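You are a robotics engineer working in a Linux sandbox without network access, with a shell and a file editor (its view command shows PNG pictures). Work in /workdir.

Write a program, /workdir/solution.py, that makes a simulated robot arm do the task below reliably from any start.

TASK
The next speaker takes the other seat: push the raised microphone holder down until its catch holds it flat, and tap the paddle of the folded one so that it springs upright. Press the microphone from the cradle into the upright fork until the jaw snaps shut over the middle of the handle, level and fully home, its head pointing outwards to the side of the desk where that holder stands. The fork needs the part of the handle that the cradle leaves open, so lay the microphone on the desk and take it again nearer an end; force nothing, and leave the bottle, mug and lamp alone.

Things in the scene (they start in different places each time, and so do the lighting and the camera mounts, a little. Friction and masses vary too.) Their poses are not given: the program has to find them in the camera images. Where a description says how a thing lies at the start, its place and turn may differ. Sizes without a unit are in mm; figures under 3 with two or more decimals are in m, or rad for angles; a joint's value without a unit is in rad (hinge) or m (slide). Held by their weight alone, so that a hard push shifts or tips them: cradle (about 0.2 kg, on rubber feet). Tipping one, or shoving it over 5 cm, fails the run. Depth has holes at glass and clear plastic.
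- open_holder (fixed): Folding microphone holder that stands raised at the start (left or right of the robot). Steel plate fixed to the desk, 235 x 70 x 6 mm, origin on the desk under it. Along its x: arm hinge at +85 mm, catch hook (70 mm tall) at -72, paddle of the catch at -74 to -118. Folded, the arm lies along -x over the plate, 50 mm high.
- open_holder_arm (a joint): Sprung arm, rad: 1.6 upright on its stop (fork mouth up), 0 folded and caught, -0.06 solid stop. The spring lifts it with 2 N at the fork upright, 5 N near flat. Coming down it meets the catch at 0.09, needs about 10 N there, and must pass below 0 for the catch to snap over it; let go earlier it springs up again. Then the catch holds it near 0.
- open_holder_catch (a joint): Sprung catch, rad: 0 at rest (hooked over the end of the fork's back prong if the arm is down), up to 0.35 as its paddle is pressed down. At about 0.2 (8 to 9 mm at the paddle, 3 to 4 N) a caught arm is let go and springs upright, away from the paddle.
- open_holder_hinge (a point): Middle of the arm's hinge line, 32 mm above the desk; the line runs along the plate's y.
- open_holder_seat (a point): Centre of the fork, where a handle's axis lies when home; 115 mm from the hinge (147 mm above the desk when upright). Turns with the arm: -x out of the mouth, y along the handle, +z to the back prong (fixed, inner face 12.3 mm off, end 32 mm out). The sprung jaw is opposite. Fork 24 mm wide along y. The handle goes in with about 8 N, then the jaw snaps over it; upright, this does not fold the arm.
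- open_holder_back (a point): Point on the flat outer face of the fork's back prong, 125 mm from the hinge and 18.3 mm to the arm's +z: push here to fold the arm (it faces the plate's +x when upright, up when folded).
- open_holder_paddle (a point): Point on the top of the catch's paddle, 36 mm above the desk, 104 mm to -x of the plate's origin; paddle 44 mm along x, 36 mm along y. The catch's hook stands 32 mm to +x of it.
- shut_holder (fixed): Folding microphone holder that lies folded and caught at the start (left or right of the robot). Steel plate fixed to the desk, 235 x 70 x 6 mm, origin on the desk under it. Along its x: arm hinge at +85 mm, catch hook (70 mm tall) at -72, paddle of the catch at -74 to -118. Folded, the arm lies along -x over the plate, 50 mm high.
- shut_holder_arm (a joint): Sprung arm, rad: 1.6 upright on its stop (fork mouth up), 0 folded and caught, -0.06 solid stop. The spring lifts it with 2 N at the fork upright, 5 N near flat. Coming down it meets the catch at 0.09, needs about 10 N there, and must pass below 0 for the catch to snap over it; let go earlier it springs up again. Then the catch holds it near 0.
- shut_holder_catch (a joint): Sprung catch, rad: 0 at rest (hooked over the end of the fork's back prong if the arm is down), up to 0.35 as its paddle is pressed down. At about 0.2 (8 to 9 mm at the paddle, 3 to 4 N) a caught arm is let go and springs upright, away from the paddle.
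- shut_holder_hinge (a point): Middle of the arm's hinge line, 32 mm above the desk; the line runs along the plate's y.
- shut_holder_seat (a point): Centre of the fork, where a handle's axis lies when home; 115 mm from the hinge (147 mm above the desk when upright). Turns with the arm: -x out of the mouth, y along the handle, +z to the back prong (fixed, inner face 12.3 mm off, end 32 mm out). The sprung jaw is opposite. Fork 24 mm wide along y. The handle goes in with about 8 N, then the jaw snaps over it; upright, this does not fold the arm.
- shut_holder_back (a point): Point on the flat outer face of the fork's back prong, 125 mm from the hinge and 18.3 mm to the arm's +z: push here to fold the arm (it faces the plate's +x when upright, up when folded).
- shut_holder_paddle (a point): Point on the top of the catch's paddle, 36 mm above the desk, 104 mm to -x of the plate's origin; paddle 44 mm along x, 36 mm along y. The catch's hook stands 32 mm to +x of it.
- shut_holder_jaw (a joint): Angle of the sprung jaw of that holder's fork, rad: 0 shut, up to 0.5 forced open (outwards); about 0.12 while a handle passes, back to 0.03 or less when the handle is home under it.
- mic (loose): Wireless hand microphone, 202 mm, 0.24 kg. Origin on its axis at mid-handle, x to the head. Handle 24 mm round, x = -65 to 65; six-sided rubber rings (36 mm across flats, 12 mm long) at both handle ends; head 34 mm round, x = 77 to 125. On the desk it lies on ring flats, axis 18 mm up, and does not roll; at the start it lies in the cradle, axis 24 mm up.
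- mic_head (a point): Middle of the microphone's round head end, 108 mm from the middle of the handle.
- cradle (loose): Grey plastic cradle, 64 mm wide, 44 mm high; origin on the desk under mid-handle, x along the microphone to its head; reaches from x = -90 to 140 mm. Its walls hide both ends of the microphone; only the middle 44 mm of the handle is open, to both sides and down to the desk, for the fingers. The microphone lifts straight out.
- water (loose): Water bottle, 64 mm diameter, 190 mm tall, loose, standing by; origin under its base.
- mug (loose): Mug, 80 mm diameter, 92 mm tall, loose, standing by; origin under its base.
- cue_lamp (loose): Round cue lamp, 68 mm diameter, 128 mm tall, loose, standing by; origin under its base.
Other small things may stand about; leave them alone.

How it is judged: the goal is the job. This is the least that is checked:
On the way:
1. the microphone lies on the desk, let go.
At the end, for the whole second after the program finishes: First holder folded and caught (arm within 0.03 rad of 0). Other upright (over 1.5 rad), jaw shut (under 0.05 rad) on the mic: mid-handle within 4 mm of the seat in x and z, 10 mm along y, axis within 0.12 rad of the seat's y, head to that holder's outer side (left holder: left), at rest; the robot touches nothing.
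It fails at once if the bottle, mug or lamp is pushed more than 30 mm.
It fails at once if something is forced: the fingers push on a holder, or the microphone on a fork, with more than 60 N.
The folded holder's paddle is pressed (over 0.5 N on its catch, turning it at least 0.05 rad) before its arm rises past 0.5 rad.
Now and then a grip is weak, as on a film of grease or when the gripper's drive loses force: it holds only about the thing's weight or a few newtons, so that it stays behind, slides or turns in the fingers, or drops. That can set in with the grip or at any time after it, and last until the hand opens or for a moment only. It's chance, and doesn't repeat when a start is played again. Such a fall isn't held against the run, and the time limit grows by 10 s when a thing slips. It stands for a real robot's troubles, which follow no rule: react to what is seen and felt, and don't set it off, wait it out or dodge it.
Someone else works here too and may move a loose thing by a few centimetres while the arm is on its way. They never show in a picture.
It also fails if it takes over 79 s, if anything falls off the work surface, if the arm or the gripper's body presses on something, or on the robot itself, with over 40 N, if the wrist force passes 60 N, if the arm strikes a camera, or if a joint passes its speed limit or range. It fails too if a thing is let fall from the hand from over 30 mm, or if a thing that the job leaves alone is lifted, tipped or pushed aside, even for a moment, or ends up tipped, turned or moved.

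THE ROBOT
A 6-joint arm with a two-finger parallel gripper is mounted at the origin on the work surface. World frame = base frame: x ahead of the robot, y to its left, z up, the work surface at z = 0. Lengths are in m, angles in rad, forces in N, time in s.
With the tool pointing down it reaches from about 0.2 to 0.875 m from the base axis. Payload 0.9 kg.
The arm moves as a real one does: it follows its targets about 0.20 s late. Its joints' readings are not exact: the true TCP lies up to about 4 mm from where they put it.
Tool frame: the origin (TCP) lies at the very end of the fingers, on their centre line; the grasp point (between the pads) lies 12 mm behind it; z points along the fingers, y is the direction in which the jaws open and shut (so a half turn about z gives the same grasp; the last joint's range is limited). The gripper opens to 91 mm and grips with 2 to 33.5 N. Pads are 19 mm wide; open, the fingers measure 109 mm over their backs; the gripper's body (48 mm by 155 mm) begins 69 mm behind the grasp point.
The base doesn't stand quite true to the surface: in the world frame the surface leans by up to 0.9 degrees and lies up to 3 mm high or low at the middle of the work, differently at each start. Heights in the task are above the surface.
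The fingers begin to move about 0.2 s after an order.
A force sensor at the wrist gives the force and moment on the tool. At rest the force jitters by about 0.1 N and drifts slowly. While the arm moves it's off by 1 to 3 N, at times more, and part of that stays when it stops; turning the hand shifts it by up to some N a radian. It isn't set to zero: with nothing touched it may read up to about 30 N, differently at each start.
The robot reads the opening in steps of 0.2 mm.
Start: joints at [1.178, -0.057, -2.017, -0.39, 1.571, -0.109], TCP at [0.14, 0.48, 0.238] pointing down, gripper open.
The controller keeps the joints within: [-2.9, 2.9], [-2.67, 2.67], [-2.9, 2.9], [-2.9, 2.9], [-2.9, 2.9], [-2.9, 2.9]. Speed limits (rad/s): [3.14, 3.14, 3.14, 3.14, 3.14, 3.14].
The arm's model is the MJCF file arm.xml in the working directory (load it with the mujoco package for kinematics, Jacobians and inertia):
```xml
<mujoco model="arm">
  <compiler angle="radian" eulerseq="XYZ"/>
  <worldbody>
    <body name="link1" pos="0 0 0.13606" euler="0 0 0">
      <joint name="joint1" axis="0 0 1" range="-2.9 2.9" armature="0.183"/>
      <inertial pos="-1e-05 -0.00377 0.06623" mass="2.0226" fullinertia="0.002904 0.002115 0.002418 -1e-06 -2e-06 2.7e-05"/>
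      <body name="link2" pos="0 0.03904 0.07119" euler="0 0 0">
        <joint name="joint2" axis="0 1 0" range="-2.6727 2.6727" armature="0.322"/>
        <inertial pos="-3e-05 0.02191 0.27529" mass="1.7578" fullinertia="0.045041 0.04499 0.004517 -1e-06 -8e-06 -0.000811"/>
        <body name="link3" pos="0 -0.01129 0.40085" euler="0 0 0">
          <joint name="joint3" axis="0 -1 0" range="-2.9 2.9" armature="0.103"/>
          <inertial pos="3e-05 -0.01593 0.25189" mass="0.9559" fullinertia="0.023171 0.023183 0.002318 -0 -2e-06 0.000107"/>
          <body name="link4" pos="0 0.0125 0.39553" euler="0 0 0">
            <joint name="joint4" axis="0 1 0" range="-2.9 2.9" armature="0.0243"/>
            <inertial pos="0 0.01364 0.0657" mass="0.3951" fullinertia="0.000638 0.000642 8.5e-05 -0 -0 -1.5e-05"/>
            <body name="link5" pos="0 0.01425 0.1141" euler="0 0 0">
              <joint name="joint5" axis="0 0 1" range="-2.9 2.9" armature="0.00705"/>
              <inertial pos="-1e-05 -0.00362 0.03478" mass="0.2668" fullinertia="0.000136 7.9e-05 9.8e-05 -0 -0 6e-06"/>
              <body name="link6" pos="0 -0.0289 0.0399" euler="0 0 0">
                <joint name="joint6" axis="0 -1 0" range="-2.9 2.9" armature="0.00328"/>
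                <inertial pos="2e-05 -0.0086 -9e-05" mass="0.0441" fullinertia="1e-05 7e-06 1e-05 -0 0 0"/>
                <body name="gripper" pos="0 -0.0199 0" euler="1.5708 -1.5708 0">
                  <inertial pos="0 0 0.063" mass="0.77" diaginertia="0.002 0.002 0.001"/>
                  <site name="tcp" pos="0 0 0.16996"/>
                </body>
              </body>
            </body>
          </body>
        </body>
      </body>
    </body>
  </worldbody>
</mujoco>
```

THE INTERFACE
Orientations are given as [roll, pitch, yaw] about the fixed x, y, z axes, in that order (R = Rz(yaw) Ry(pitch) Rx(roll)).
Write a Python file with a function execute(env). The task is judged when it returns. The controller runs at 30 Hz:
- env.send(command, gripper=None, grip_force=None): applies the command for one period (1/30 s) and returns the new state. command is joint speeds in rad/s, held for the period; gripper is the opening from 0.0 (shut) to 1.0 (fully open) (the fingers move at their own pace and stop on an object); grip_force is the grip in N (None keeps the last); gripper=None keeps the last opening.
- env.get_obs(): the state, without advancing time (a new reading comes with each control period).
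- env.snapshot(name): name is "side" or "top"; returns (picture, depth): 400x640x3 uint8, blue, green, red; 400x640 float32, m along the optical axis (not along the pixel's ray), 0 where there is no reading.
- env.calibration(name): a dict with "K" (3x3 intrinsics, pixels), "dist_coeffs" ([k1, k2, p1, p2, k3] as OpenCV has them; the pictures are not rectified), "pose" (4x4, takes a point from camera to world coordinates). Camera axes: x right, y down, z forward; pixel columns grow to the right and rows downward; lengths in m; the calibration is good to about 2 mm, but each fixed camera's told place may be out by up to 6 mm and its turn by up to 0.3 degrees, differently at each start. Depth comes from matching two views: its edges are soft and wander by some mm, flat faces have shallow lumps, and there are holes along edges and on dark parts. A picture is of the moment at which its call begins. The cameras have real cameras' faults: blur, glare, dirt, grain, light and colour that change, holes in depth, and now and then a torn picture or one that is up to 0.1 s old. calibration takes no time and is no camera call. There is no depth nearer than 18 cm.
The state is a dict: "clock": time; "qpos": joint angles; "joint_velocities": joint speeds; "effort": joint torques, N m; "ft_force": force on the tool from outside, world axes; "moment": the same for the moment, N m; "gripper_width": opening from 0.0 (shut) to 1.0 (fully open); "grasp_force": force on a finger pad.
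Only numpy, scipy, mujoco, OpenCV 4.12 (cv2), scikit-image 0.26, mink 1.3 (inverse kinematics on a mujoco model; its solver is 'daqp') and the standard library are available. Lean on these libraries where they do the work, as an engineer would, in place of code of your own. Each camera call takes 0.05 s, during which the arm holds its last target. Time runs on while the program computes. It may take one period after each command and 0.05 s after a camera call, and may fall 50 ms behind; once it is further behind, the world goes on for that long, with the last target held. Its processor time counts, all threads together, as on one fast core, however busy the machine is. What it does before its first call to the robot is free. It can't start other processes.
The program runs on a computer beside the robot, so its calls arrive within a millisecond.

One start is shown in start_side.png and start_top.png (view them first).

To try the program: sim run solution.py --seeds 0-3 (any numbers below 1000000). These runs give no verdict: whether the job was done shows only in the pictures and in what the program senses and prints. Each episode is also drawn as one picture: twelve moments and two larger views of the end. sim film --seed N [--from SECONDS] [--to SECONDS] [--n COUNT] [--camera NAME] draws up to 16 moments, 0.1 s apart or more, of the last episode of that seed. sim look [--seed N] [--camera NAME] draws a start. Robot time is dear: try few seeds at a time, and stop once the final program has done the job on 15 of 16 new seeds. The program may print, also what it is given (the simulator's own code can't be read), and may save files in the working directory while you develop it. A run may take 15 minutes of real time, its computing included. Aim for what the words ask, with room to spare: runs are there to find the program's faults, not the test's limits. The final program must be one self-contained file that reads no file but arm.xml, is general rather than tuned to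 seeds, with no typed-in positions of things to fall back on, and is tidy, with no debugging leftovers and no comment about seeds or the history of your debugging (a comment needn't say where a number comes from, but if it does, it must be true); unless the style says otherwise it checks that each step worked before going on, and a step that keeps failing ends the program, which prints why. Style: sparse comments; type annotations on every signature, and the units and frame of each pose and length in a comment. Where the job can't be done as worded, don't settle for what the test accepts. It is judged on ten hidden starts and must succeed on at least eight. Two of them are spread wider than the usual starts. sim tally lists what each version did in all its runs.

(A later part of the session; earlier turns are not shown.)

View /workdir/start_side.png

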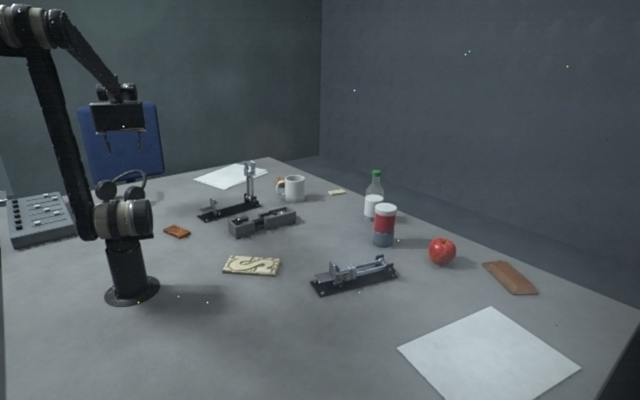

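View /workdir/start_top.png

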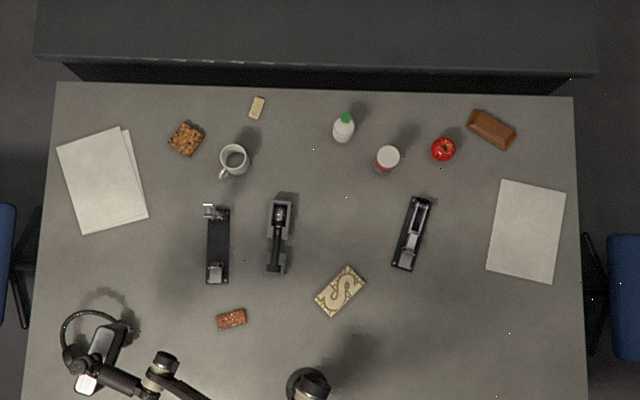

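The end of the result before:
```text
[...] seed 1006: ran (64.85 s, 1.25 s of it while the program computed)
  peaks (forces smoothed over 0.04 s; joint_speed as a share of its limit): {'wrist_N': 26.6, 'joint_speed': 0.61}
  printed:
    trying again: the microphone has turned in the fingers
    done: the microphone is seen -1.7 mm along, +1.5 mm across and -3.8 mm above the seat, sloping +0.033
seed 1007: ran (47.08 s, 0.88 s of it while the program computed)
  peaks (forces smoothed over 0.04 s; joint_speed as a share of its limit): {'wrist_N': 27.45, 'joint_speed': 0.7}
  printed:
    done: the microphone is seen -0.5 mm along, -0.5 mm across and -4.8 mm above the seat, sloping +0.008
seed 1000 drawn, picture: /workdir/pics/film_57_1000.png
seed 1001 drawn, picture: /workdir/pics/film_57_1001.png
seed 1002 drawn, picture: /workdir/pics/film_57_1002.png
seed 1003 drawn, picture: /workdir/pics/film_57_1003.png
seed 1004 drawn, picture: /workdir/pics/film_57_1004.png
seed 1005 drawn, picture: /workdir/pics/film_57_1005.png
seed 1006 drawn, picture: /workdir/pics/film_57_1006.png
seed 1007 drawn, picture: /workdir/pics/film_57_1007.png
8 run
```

```bash
cd /workdir; sim run solution.py --seeds 1008-1015 | grep -v drawn; cat > dev/ends.py <<'E'
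import cv2,glob,numpy as np
for k,r in enumerate((range(1000,1008),range(1008,1016))):
    o=[]
    for s in r:
        im=cv2.imread(sorted(glob.glob(f'pics/film_*_{s}.png'))[-1])[675:]
        t=np.hstack([im[90:390,70:530],im[130:430,690:1150]]); cv2.putText(t,str(s),(5,20),0,.7,(0,255,255),2); o.append(t)
    cv2.imwrite(f'pics/ends{k}.png',np.vstack([np.hstack(o[i:i+2]) for i in range(0,8,2)]))
E
python dev/ends.py
```

View /workdir/pics/ends0.png

View /workdir/pics/ends1.png

```text
seed 1008: ran (48.41 s, 0.94 s of it while the program computed)
  peaks (forces smoothed over 0.04 s; joint_speed as a share of its limit): {'wrist_N': 22.86, 'joint_speed': 0.61}
  printed:
    done: the microphone is seen -1.6 mm along, -1.1 mm across and -2.9 mm above the seat, sloping +0.039
seed 1009: ran (46.68 s, 0.85 s of it while the program computed)
  peaks (forces smoothed over 0.04 s; joint_speed as a share of its limit): {'wrist_N': 25.58, 'joint_speed': 0.66}
  printed:
    done: the microphone is seen +2.0 mm along, -0.4 mm across and -5.7 mm above the seat, sloping +0.041
seed 1010: ran (47.9 s, 0.87 s of it while the program computed)
  peaks (forces smoothed over 0.04 s; joint_speed as a share of its limit): {'wrist_N': 24.6, 'joint_speed': 0.76}
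  printed:
    done: the microphone is seen -3.0 mm along, +0.7 mm across and -3.1 mm above the seat, sloping +0.064
seed 1011: ran (54.18 s, 1.23 s of it while the program computed)
  peaks (forces smoothed over 0.04 s; joint_speed as a share of its limit): {'wrist_N': 26.71, 'joint_speed': 0.61}
  printed:
    trying again: the microphone has been moved
    done: the microphone is seen +0.0 mm along, +0.0 mm across and -3.1 mm above the seat, sloping +0.025
seed 1012: ran (48.71 s, 0.88 s of it while the program computed)
  peaks (forces smoothed over 0.04 s; joint_speed as a share of its limit): {'wrist_N': 23.69, 'joint_speed': 0.61}
  printed:
    done: the microphone is seen +3.8 mm along, +1.5 mm across and -3.8 mm above the seat, sloping +0.014
seed 1013: ran (48.72 s, 1.02 s of it while the program computed)
  peaks (forces smoothed over 0.04 s; joint_speed as a share of its limit): {'wrist_N': 25.7, 'joint_speed': 0.61}
  printed:
    done: the microphone is seen +0.0 mm along, +0.6 mm across and +0.5 mm above the seat, sloping +0.017
seed 1014: ran (48.31 s, 0.91 s of it while the program computed)
  peaks (forces smoothed over 0.04 s; joint_speed as a share of its limit): {'wrist_N': 23.19, 'joint_speed': 0.67}
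  printed:
    done: the microphone is seen -0.9 mm along, -0.9 mm across and -2.3 mm above the seat, sloping +0.005
seed 1015: ran (47.87 s, 0.97 s of it while the program computed)
  peaks (forces smoothed over 0.04 s; joint_speed as a share of its limit): {'wrist_N': 27.5, 'joint_speed': 0.61}
  printed:
    done: the microphone is seen -0.6 mm along, -0.3 mm across and -2.1 mm above the seat, sloping +0.047
8 run
```

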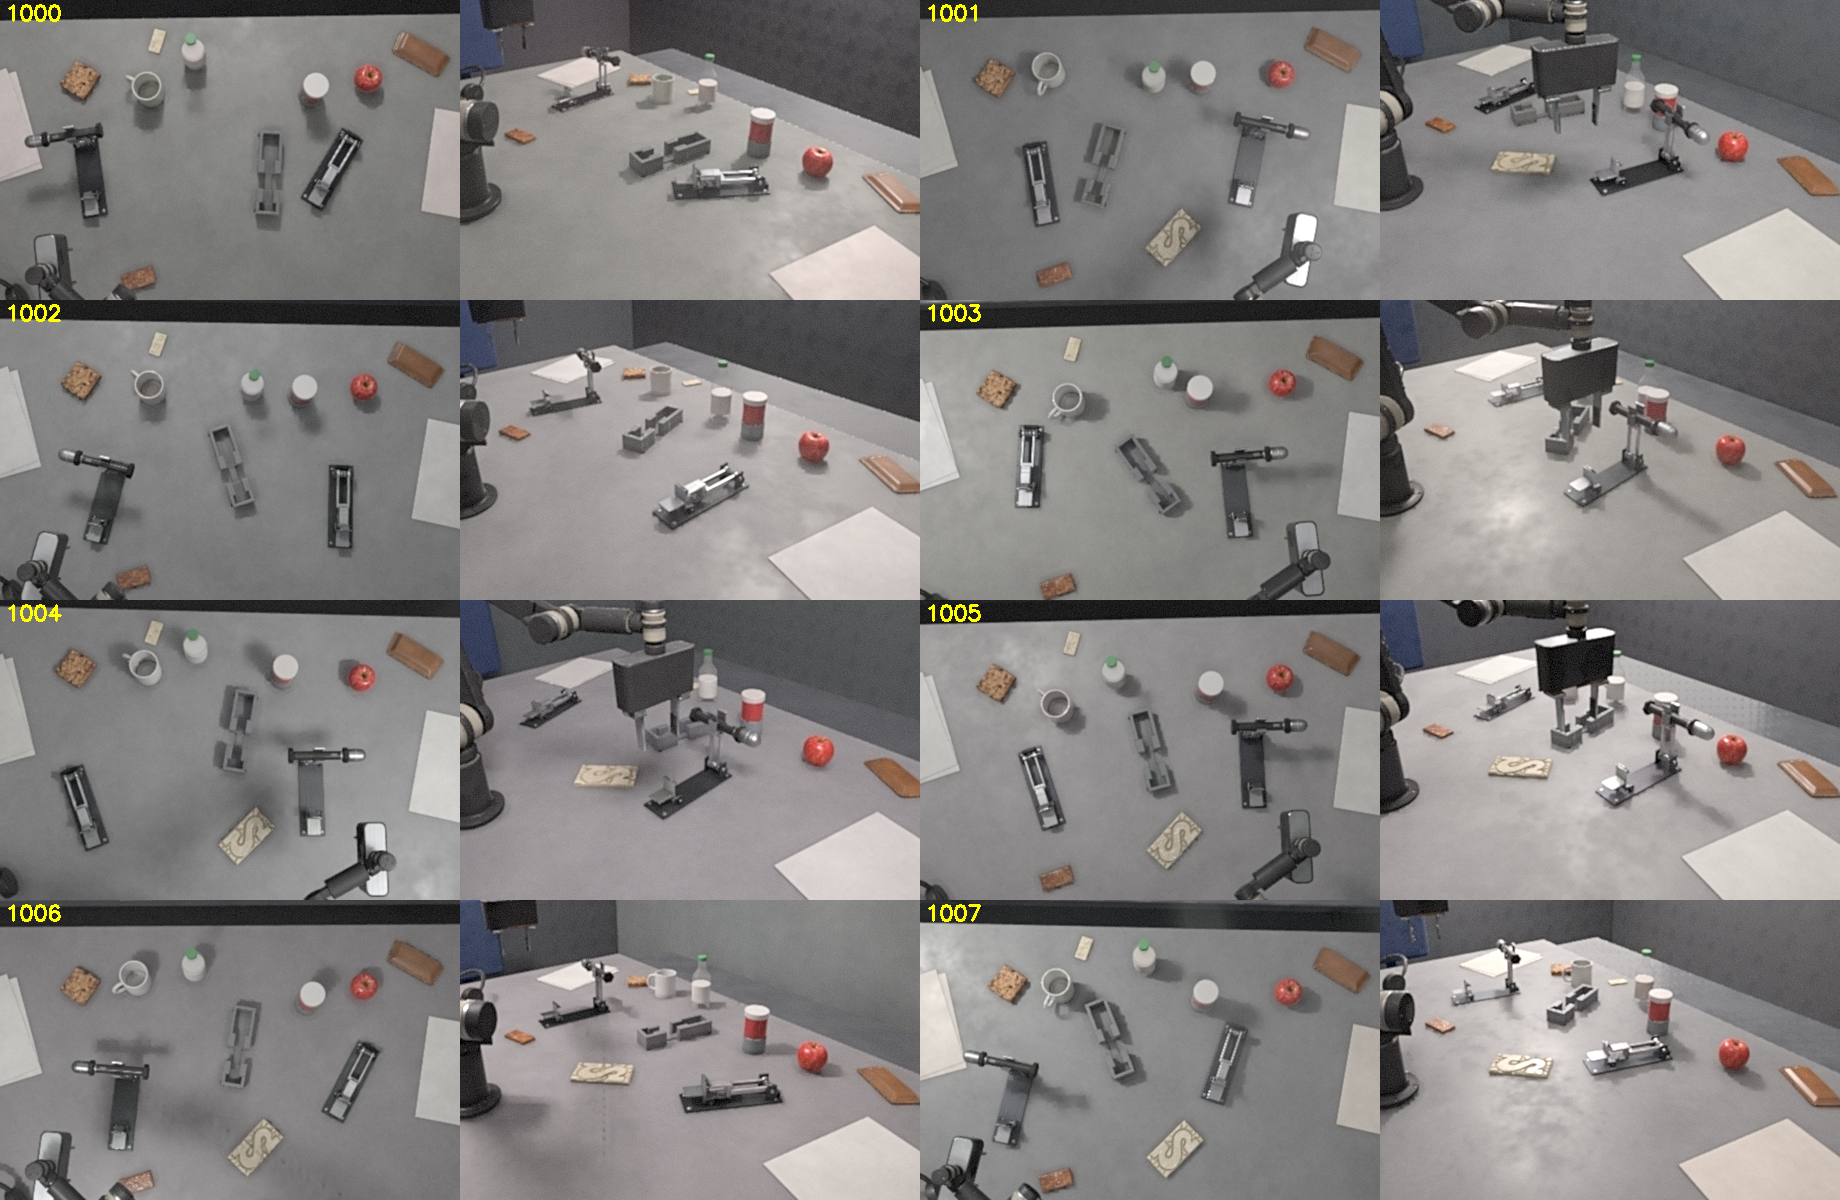

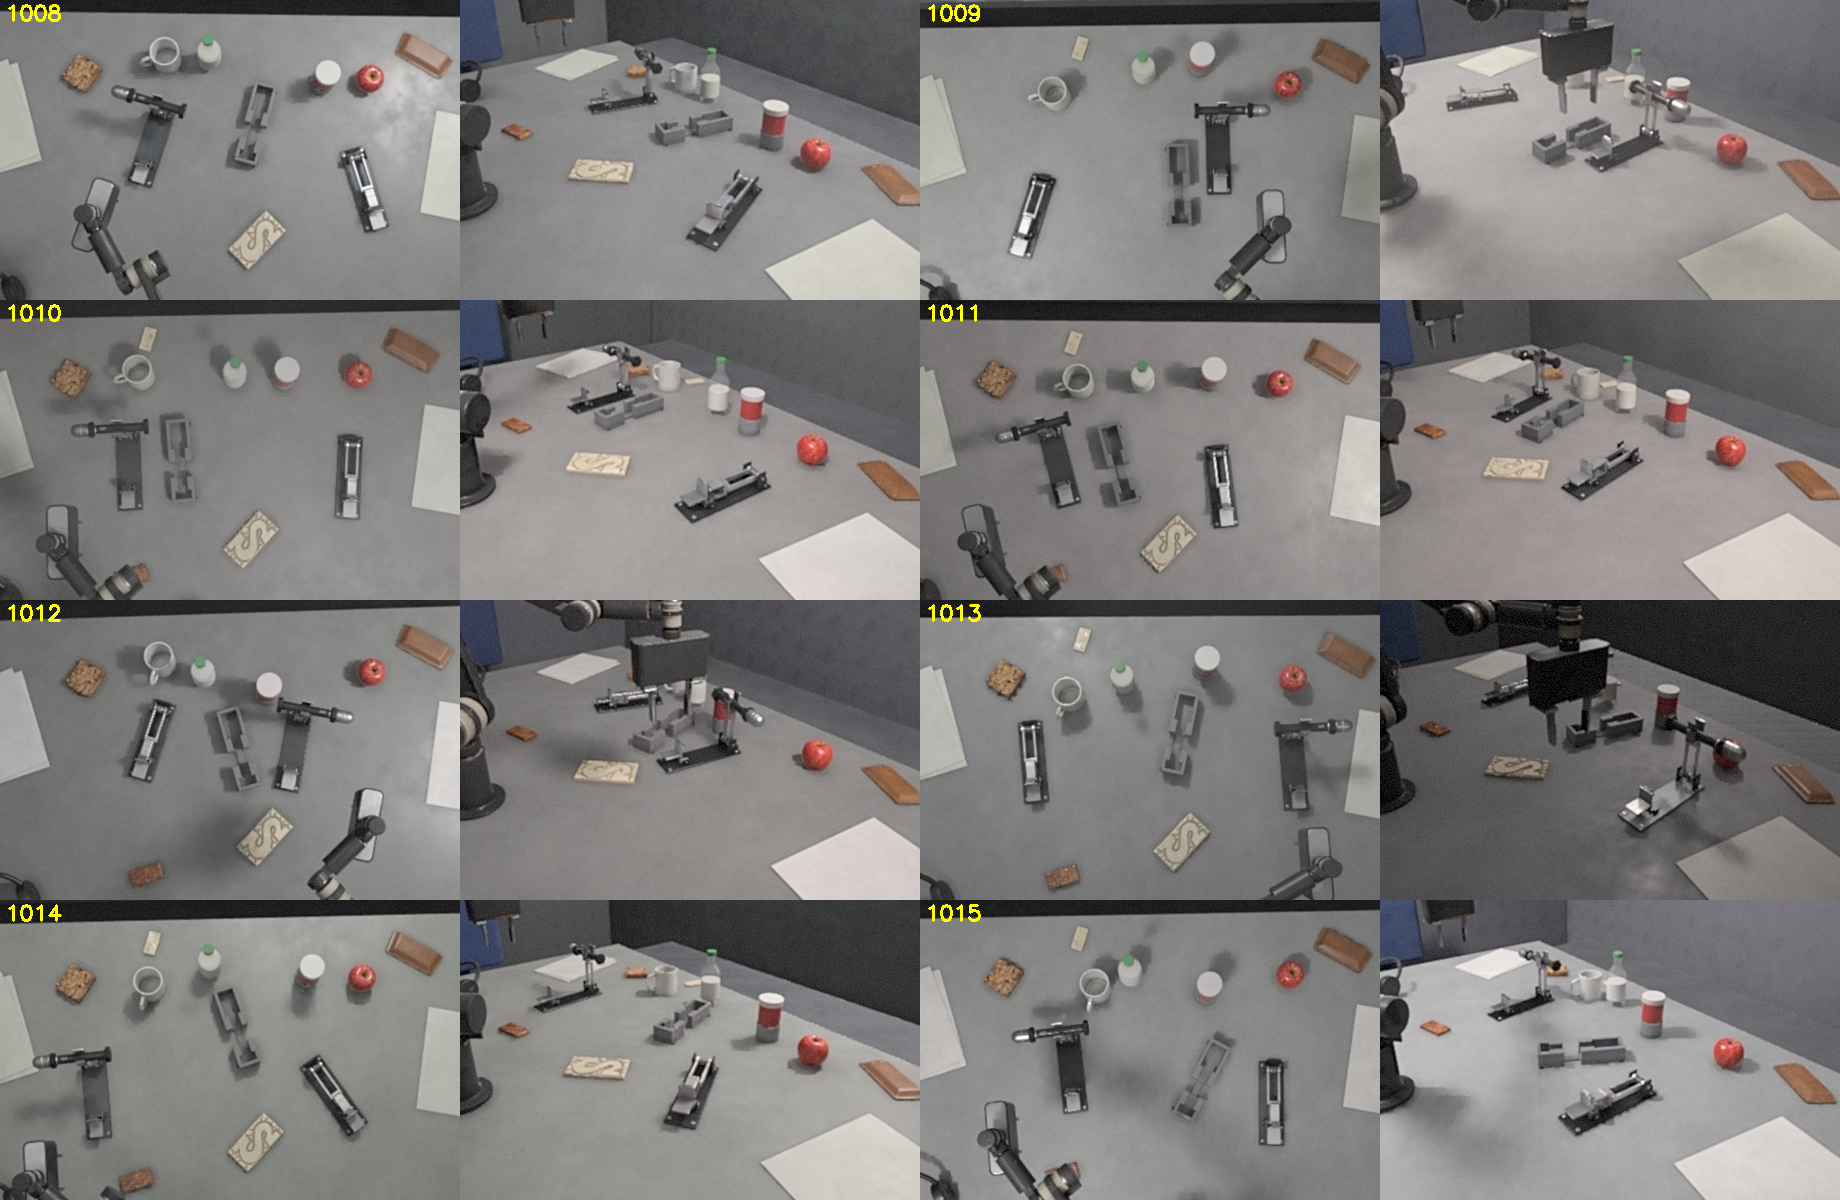

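```bash
cd /workdir; sim film --seed 1006 --from 35 --to 48 --n 16 --camera side; sim film --seed 1011 --from 18 --to 42 --n 16 --camera top; sim film --seed 1003 --from 23 --to 44 --n 16 --camera side; sim tally | tail -15; cp $(ls -t pics/part_*_1006.png|head -1) pics/a.png; cp $(ls -t pics/part_*_1011.png|head -1) pics/b.png; cp $(ls -t pics/part_*_1003.png|head -1) pics/c.png; grep -n "open(\|seed" solution.py
```

View /workdir/pics/a.png

View /workdir/pics/b.png

View /workdir/pics/c.png

```text
picture: /workdir/pics/part_1_1006.png
picture: /workdir/pics/part_2_1011.png
picture: /workdir/pics/part_3_1003.png
version 1, dev/cap.py: 8 runs, on seeds 0-7; peak wrist force 0 N, highest fall 0 mm, largest shift of a thing to be left alone 0 mm
version 2, dev/run.py: 1 runs, on seeds 1; peak wrist force 39 N, highest fall 0 mm, largest shift of a thing to be left alone 5 mm
version 3, dev/run.py: 2 runs, on seeds 1-2; peak wrist force 26 N, highest fall 0 mm, largest shift of a thing to be left alone 0 mm
version 4, dev/run.py: 4 runs, on seeds 3-6; peak wrist force 26 N, highest fall 5 mm, largest shift of a thing to be left alone 2 mm
version 5, dev/run.py: 4 runs, on seeds 7-10; peak wrist force 40 N, highest fall 190 mm, largest shift of a thing to be left alone 6 mm
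version 6, dev/run.py: 2 runs, on seeds 11-12; peak wrist force 25 N, highest fall 43 mm, largest shift of a thing to be left alone 6 mm
version 7, dev/run.py: 6 runs, on seeds 13-18; peak wrist force 27 N, highest fall 0 mm, largest shift of a thing to be left alone 5 mm
version 8, dev/run.py: 20 runs, on seeds 100-119; peak wrist force 0 N, highest fall 0 mm, largest shift of a thing to be left alone 0 mm
version 9, dev/run.py: 2 runs, on seeds 19-20; peak wrist force 26 N, highest fall 83 mm, largest shift of a thing to be left alone 0 mm
version 10, solution.py as it stands: 16 runs, on seeds 1000-1015; peak wrist force 29 N, highest fall 0 mm, largest shift of a thing to be left alone 3 mm
```

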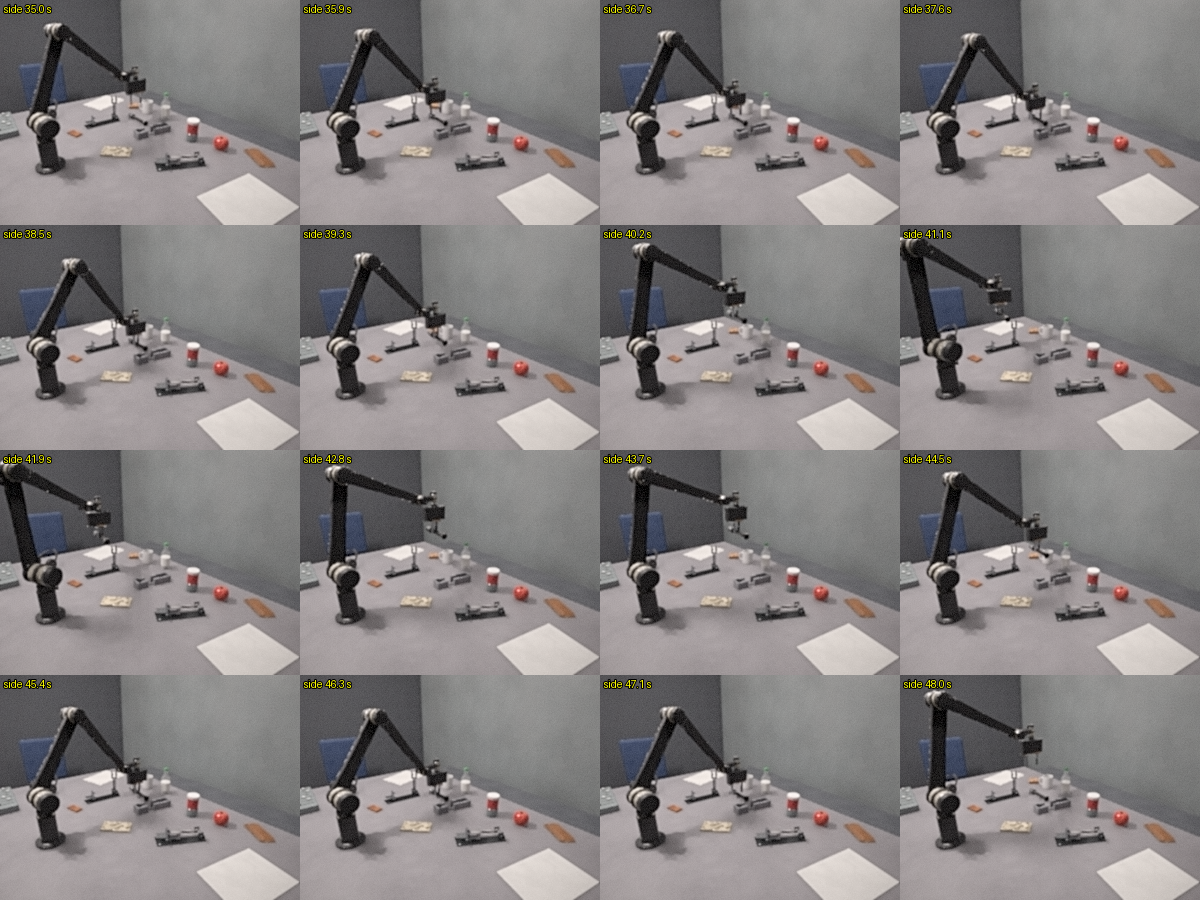

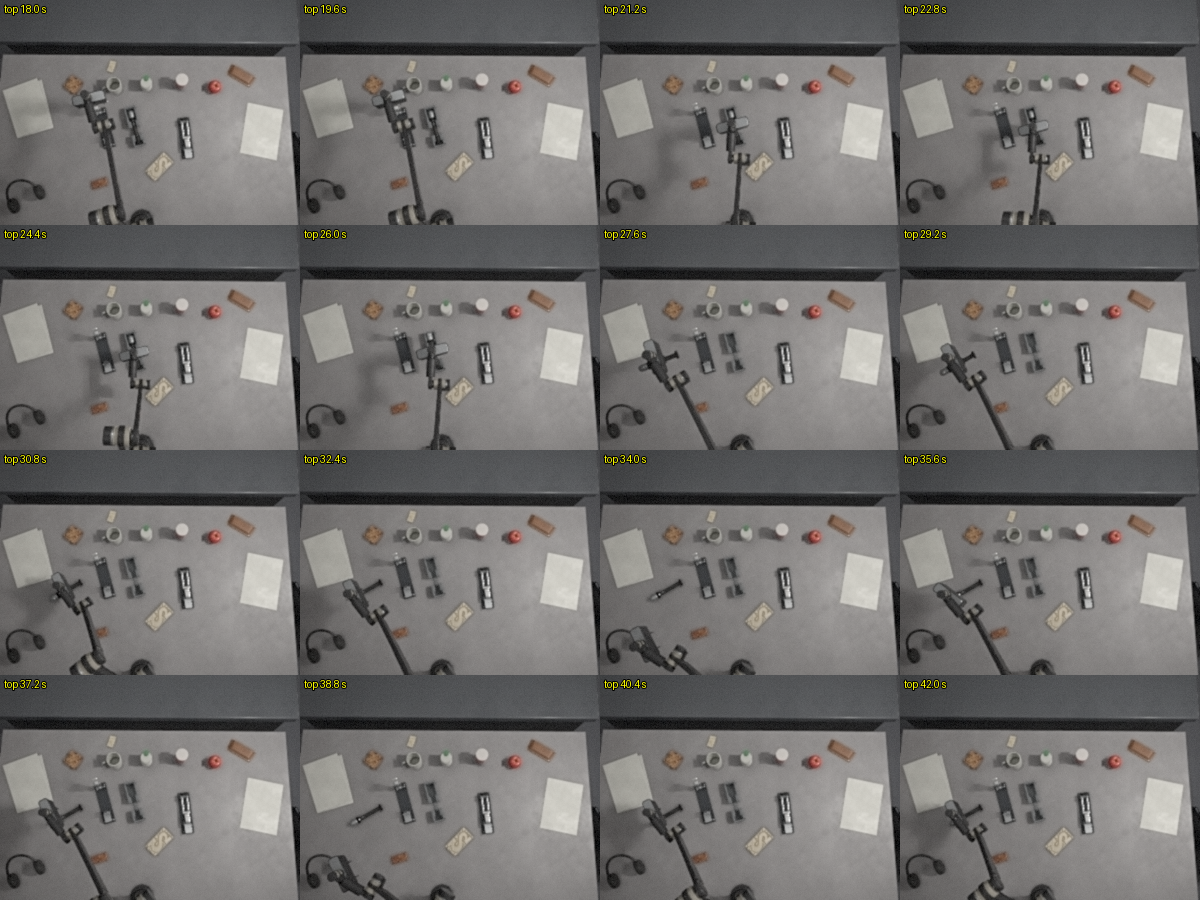

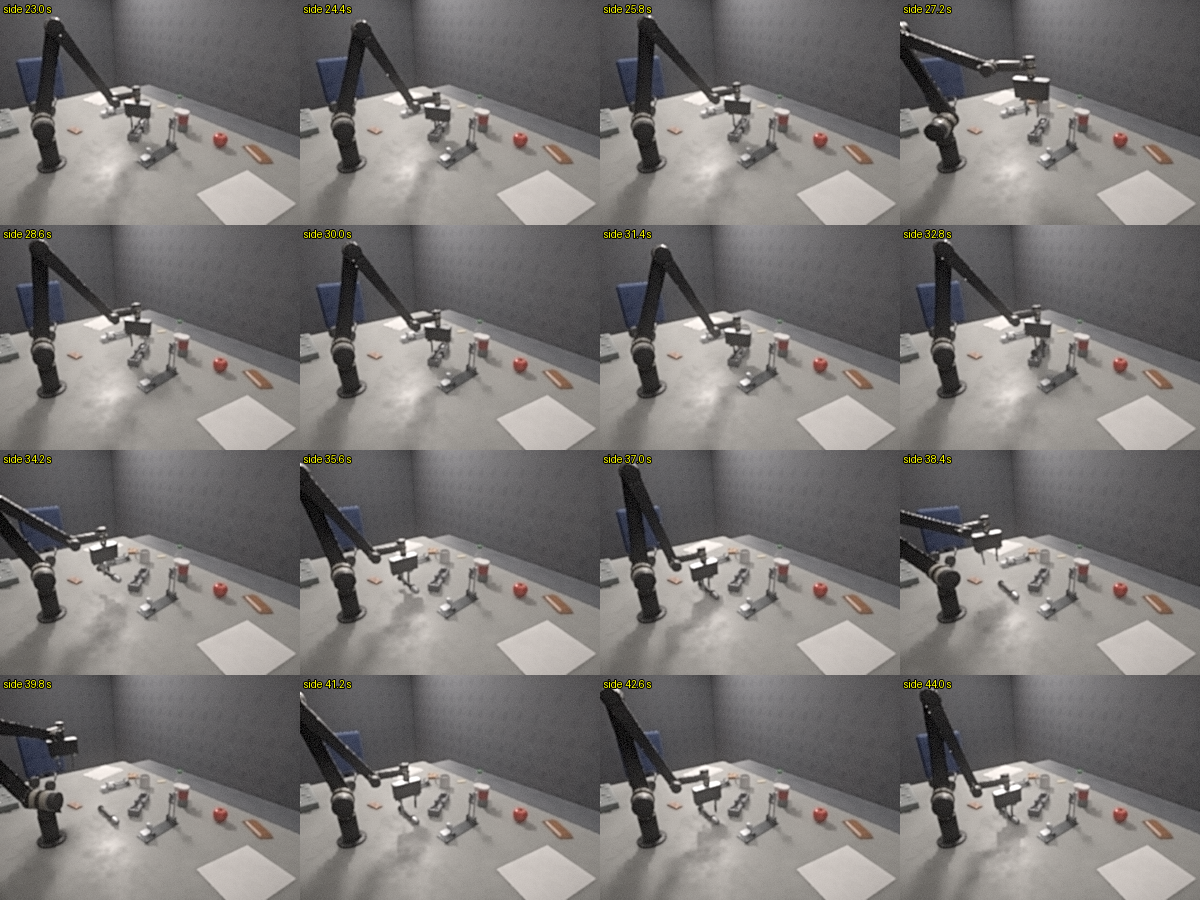

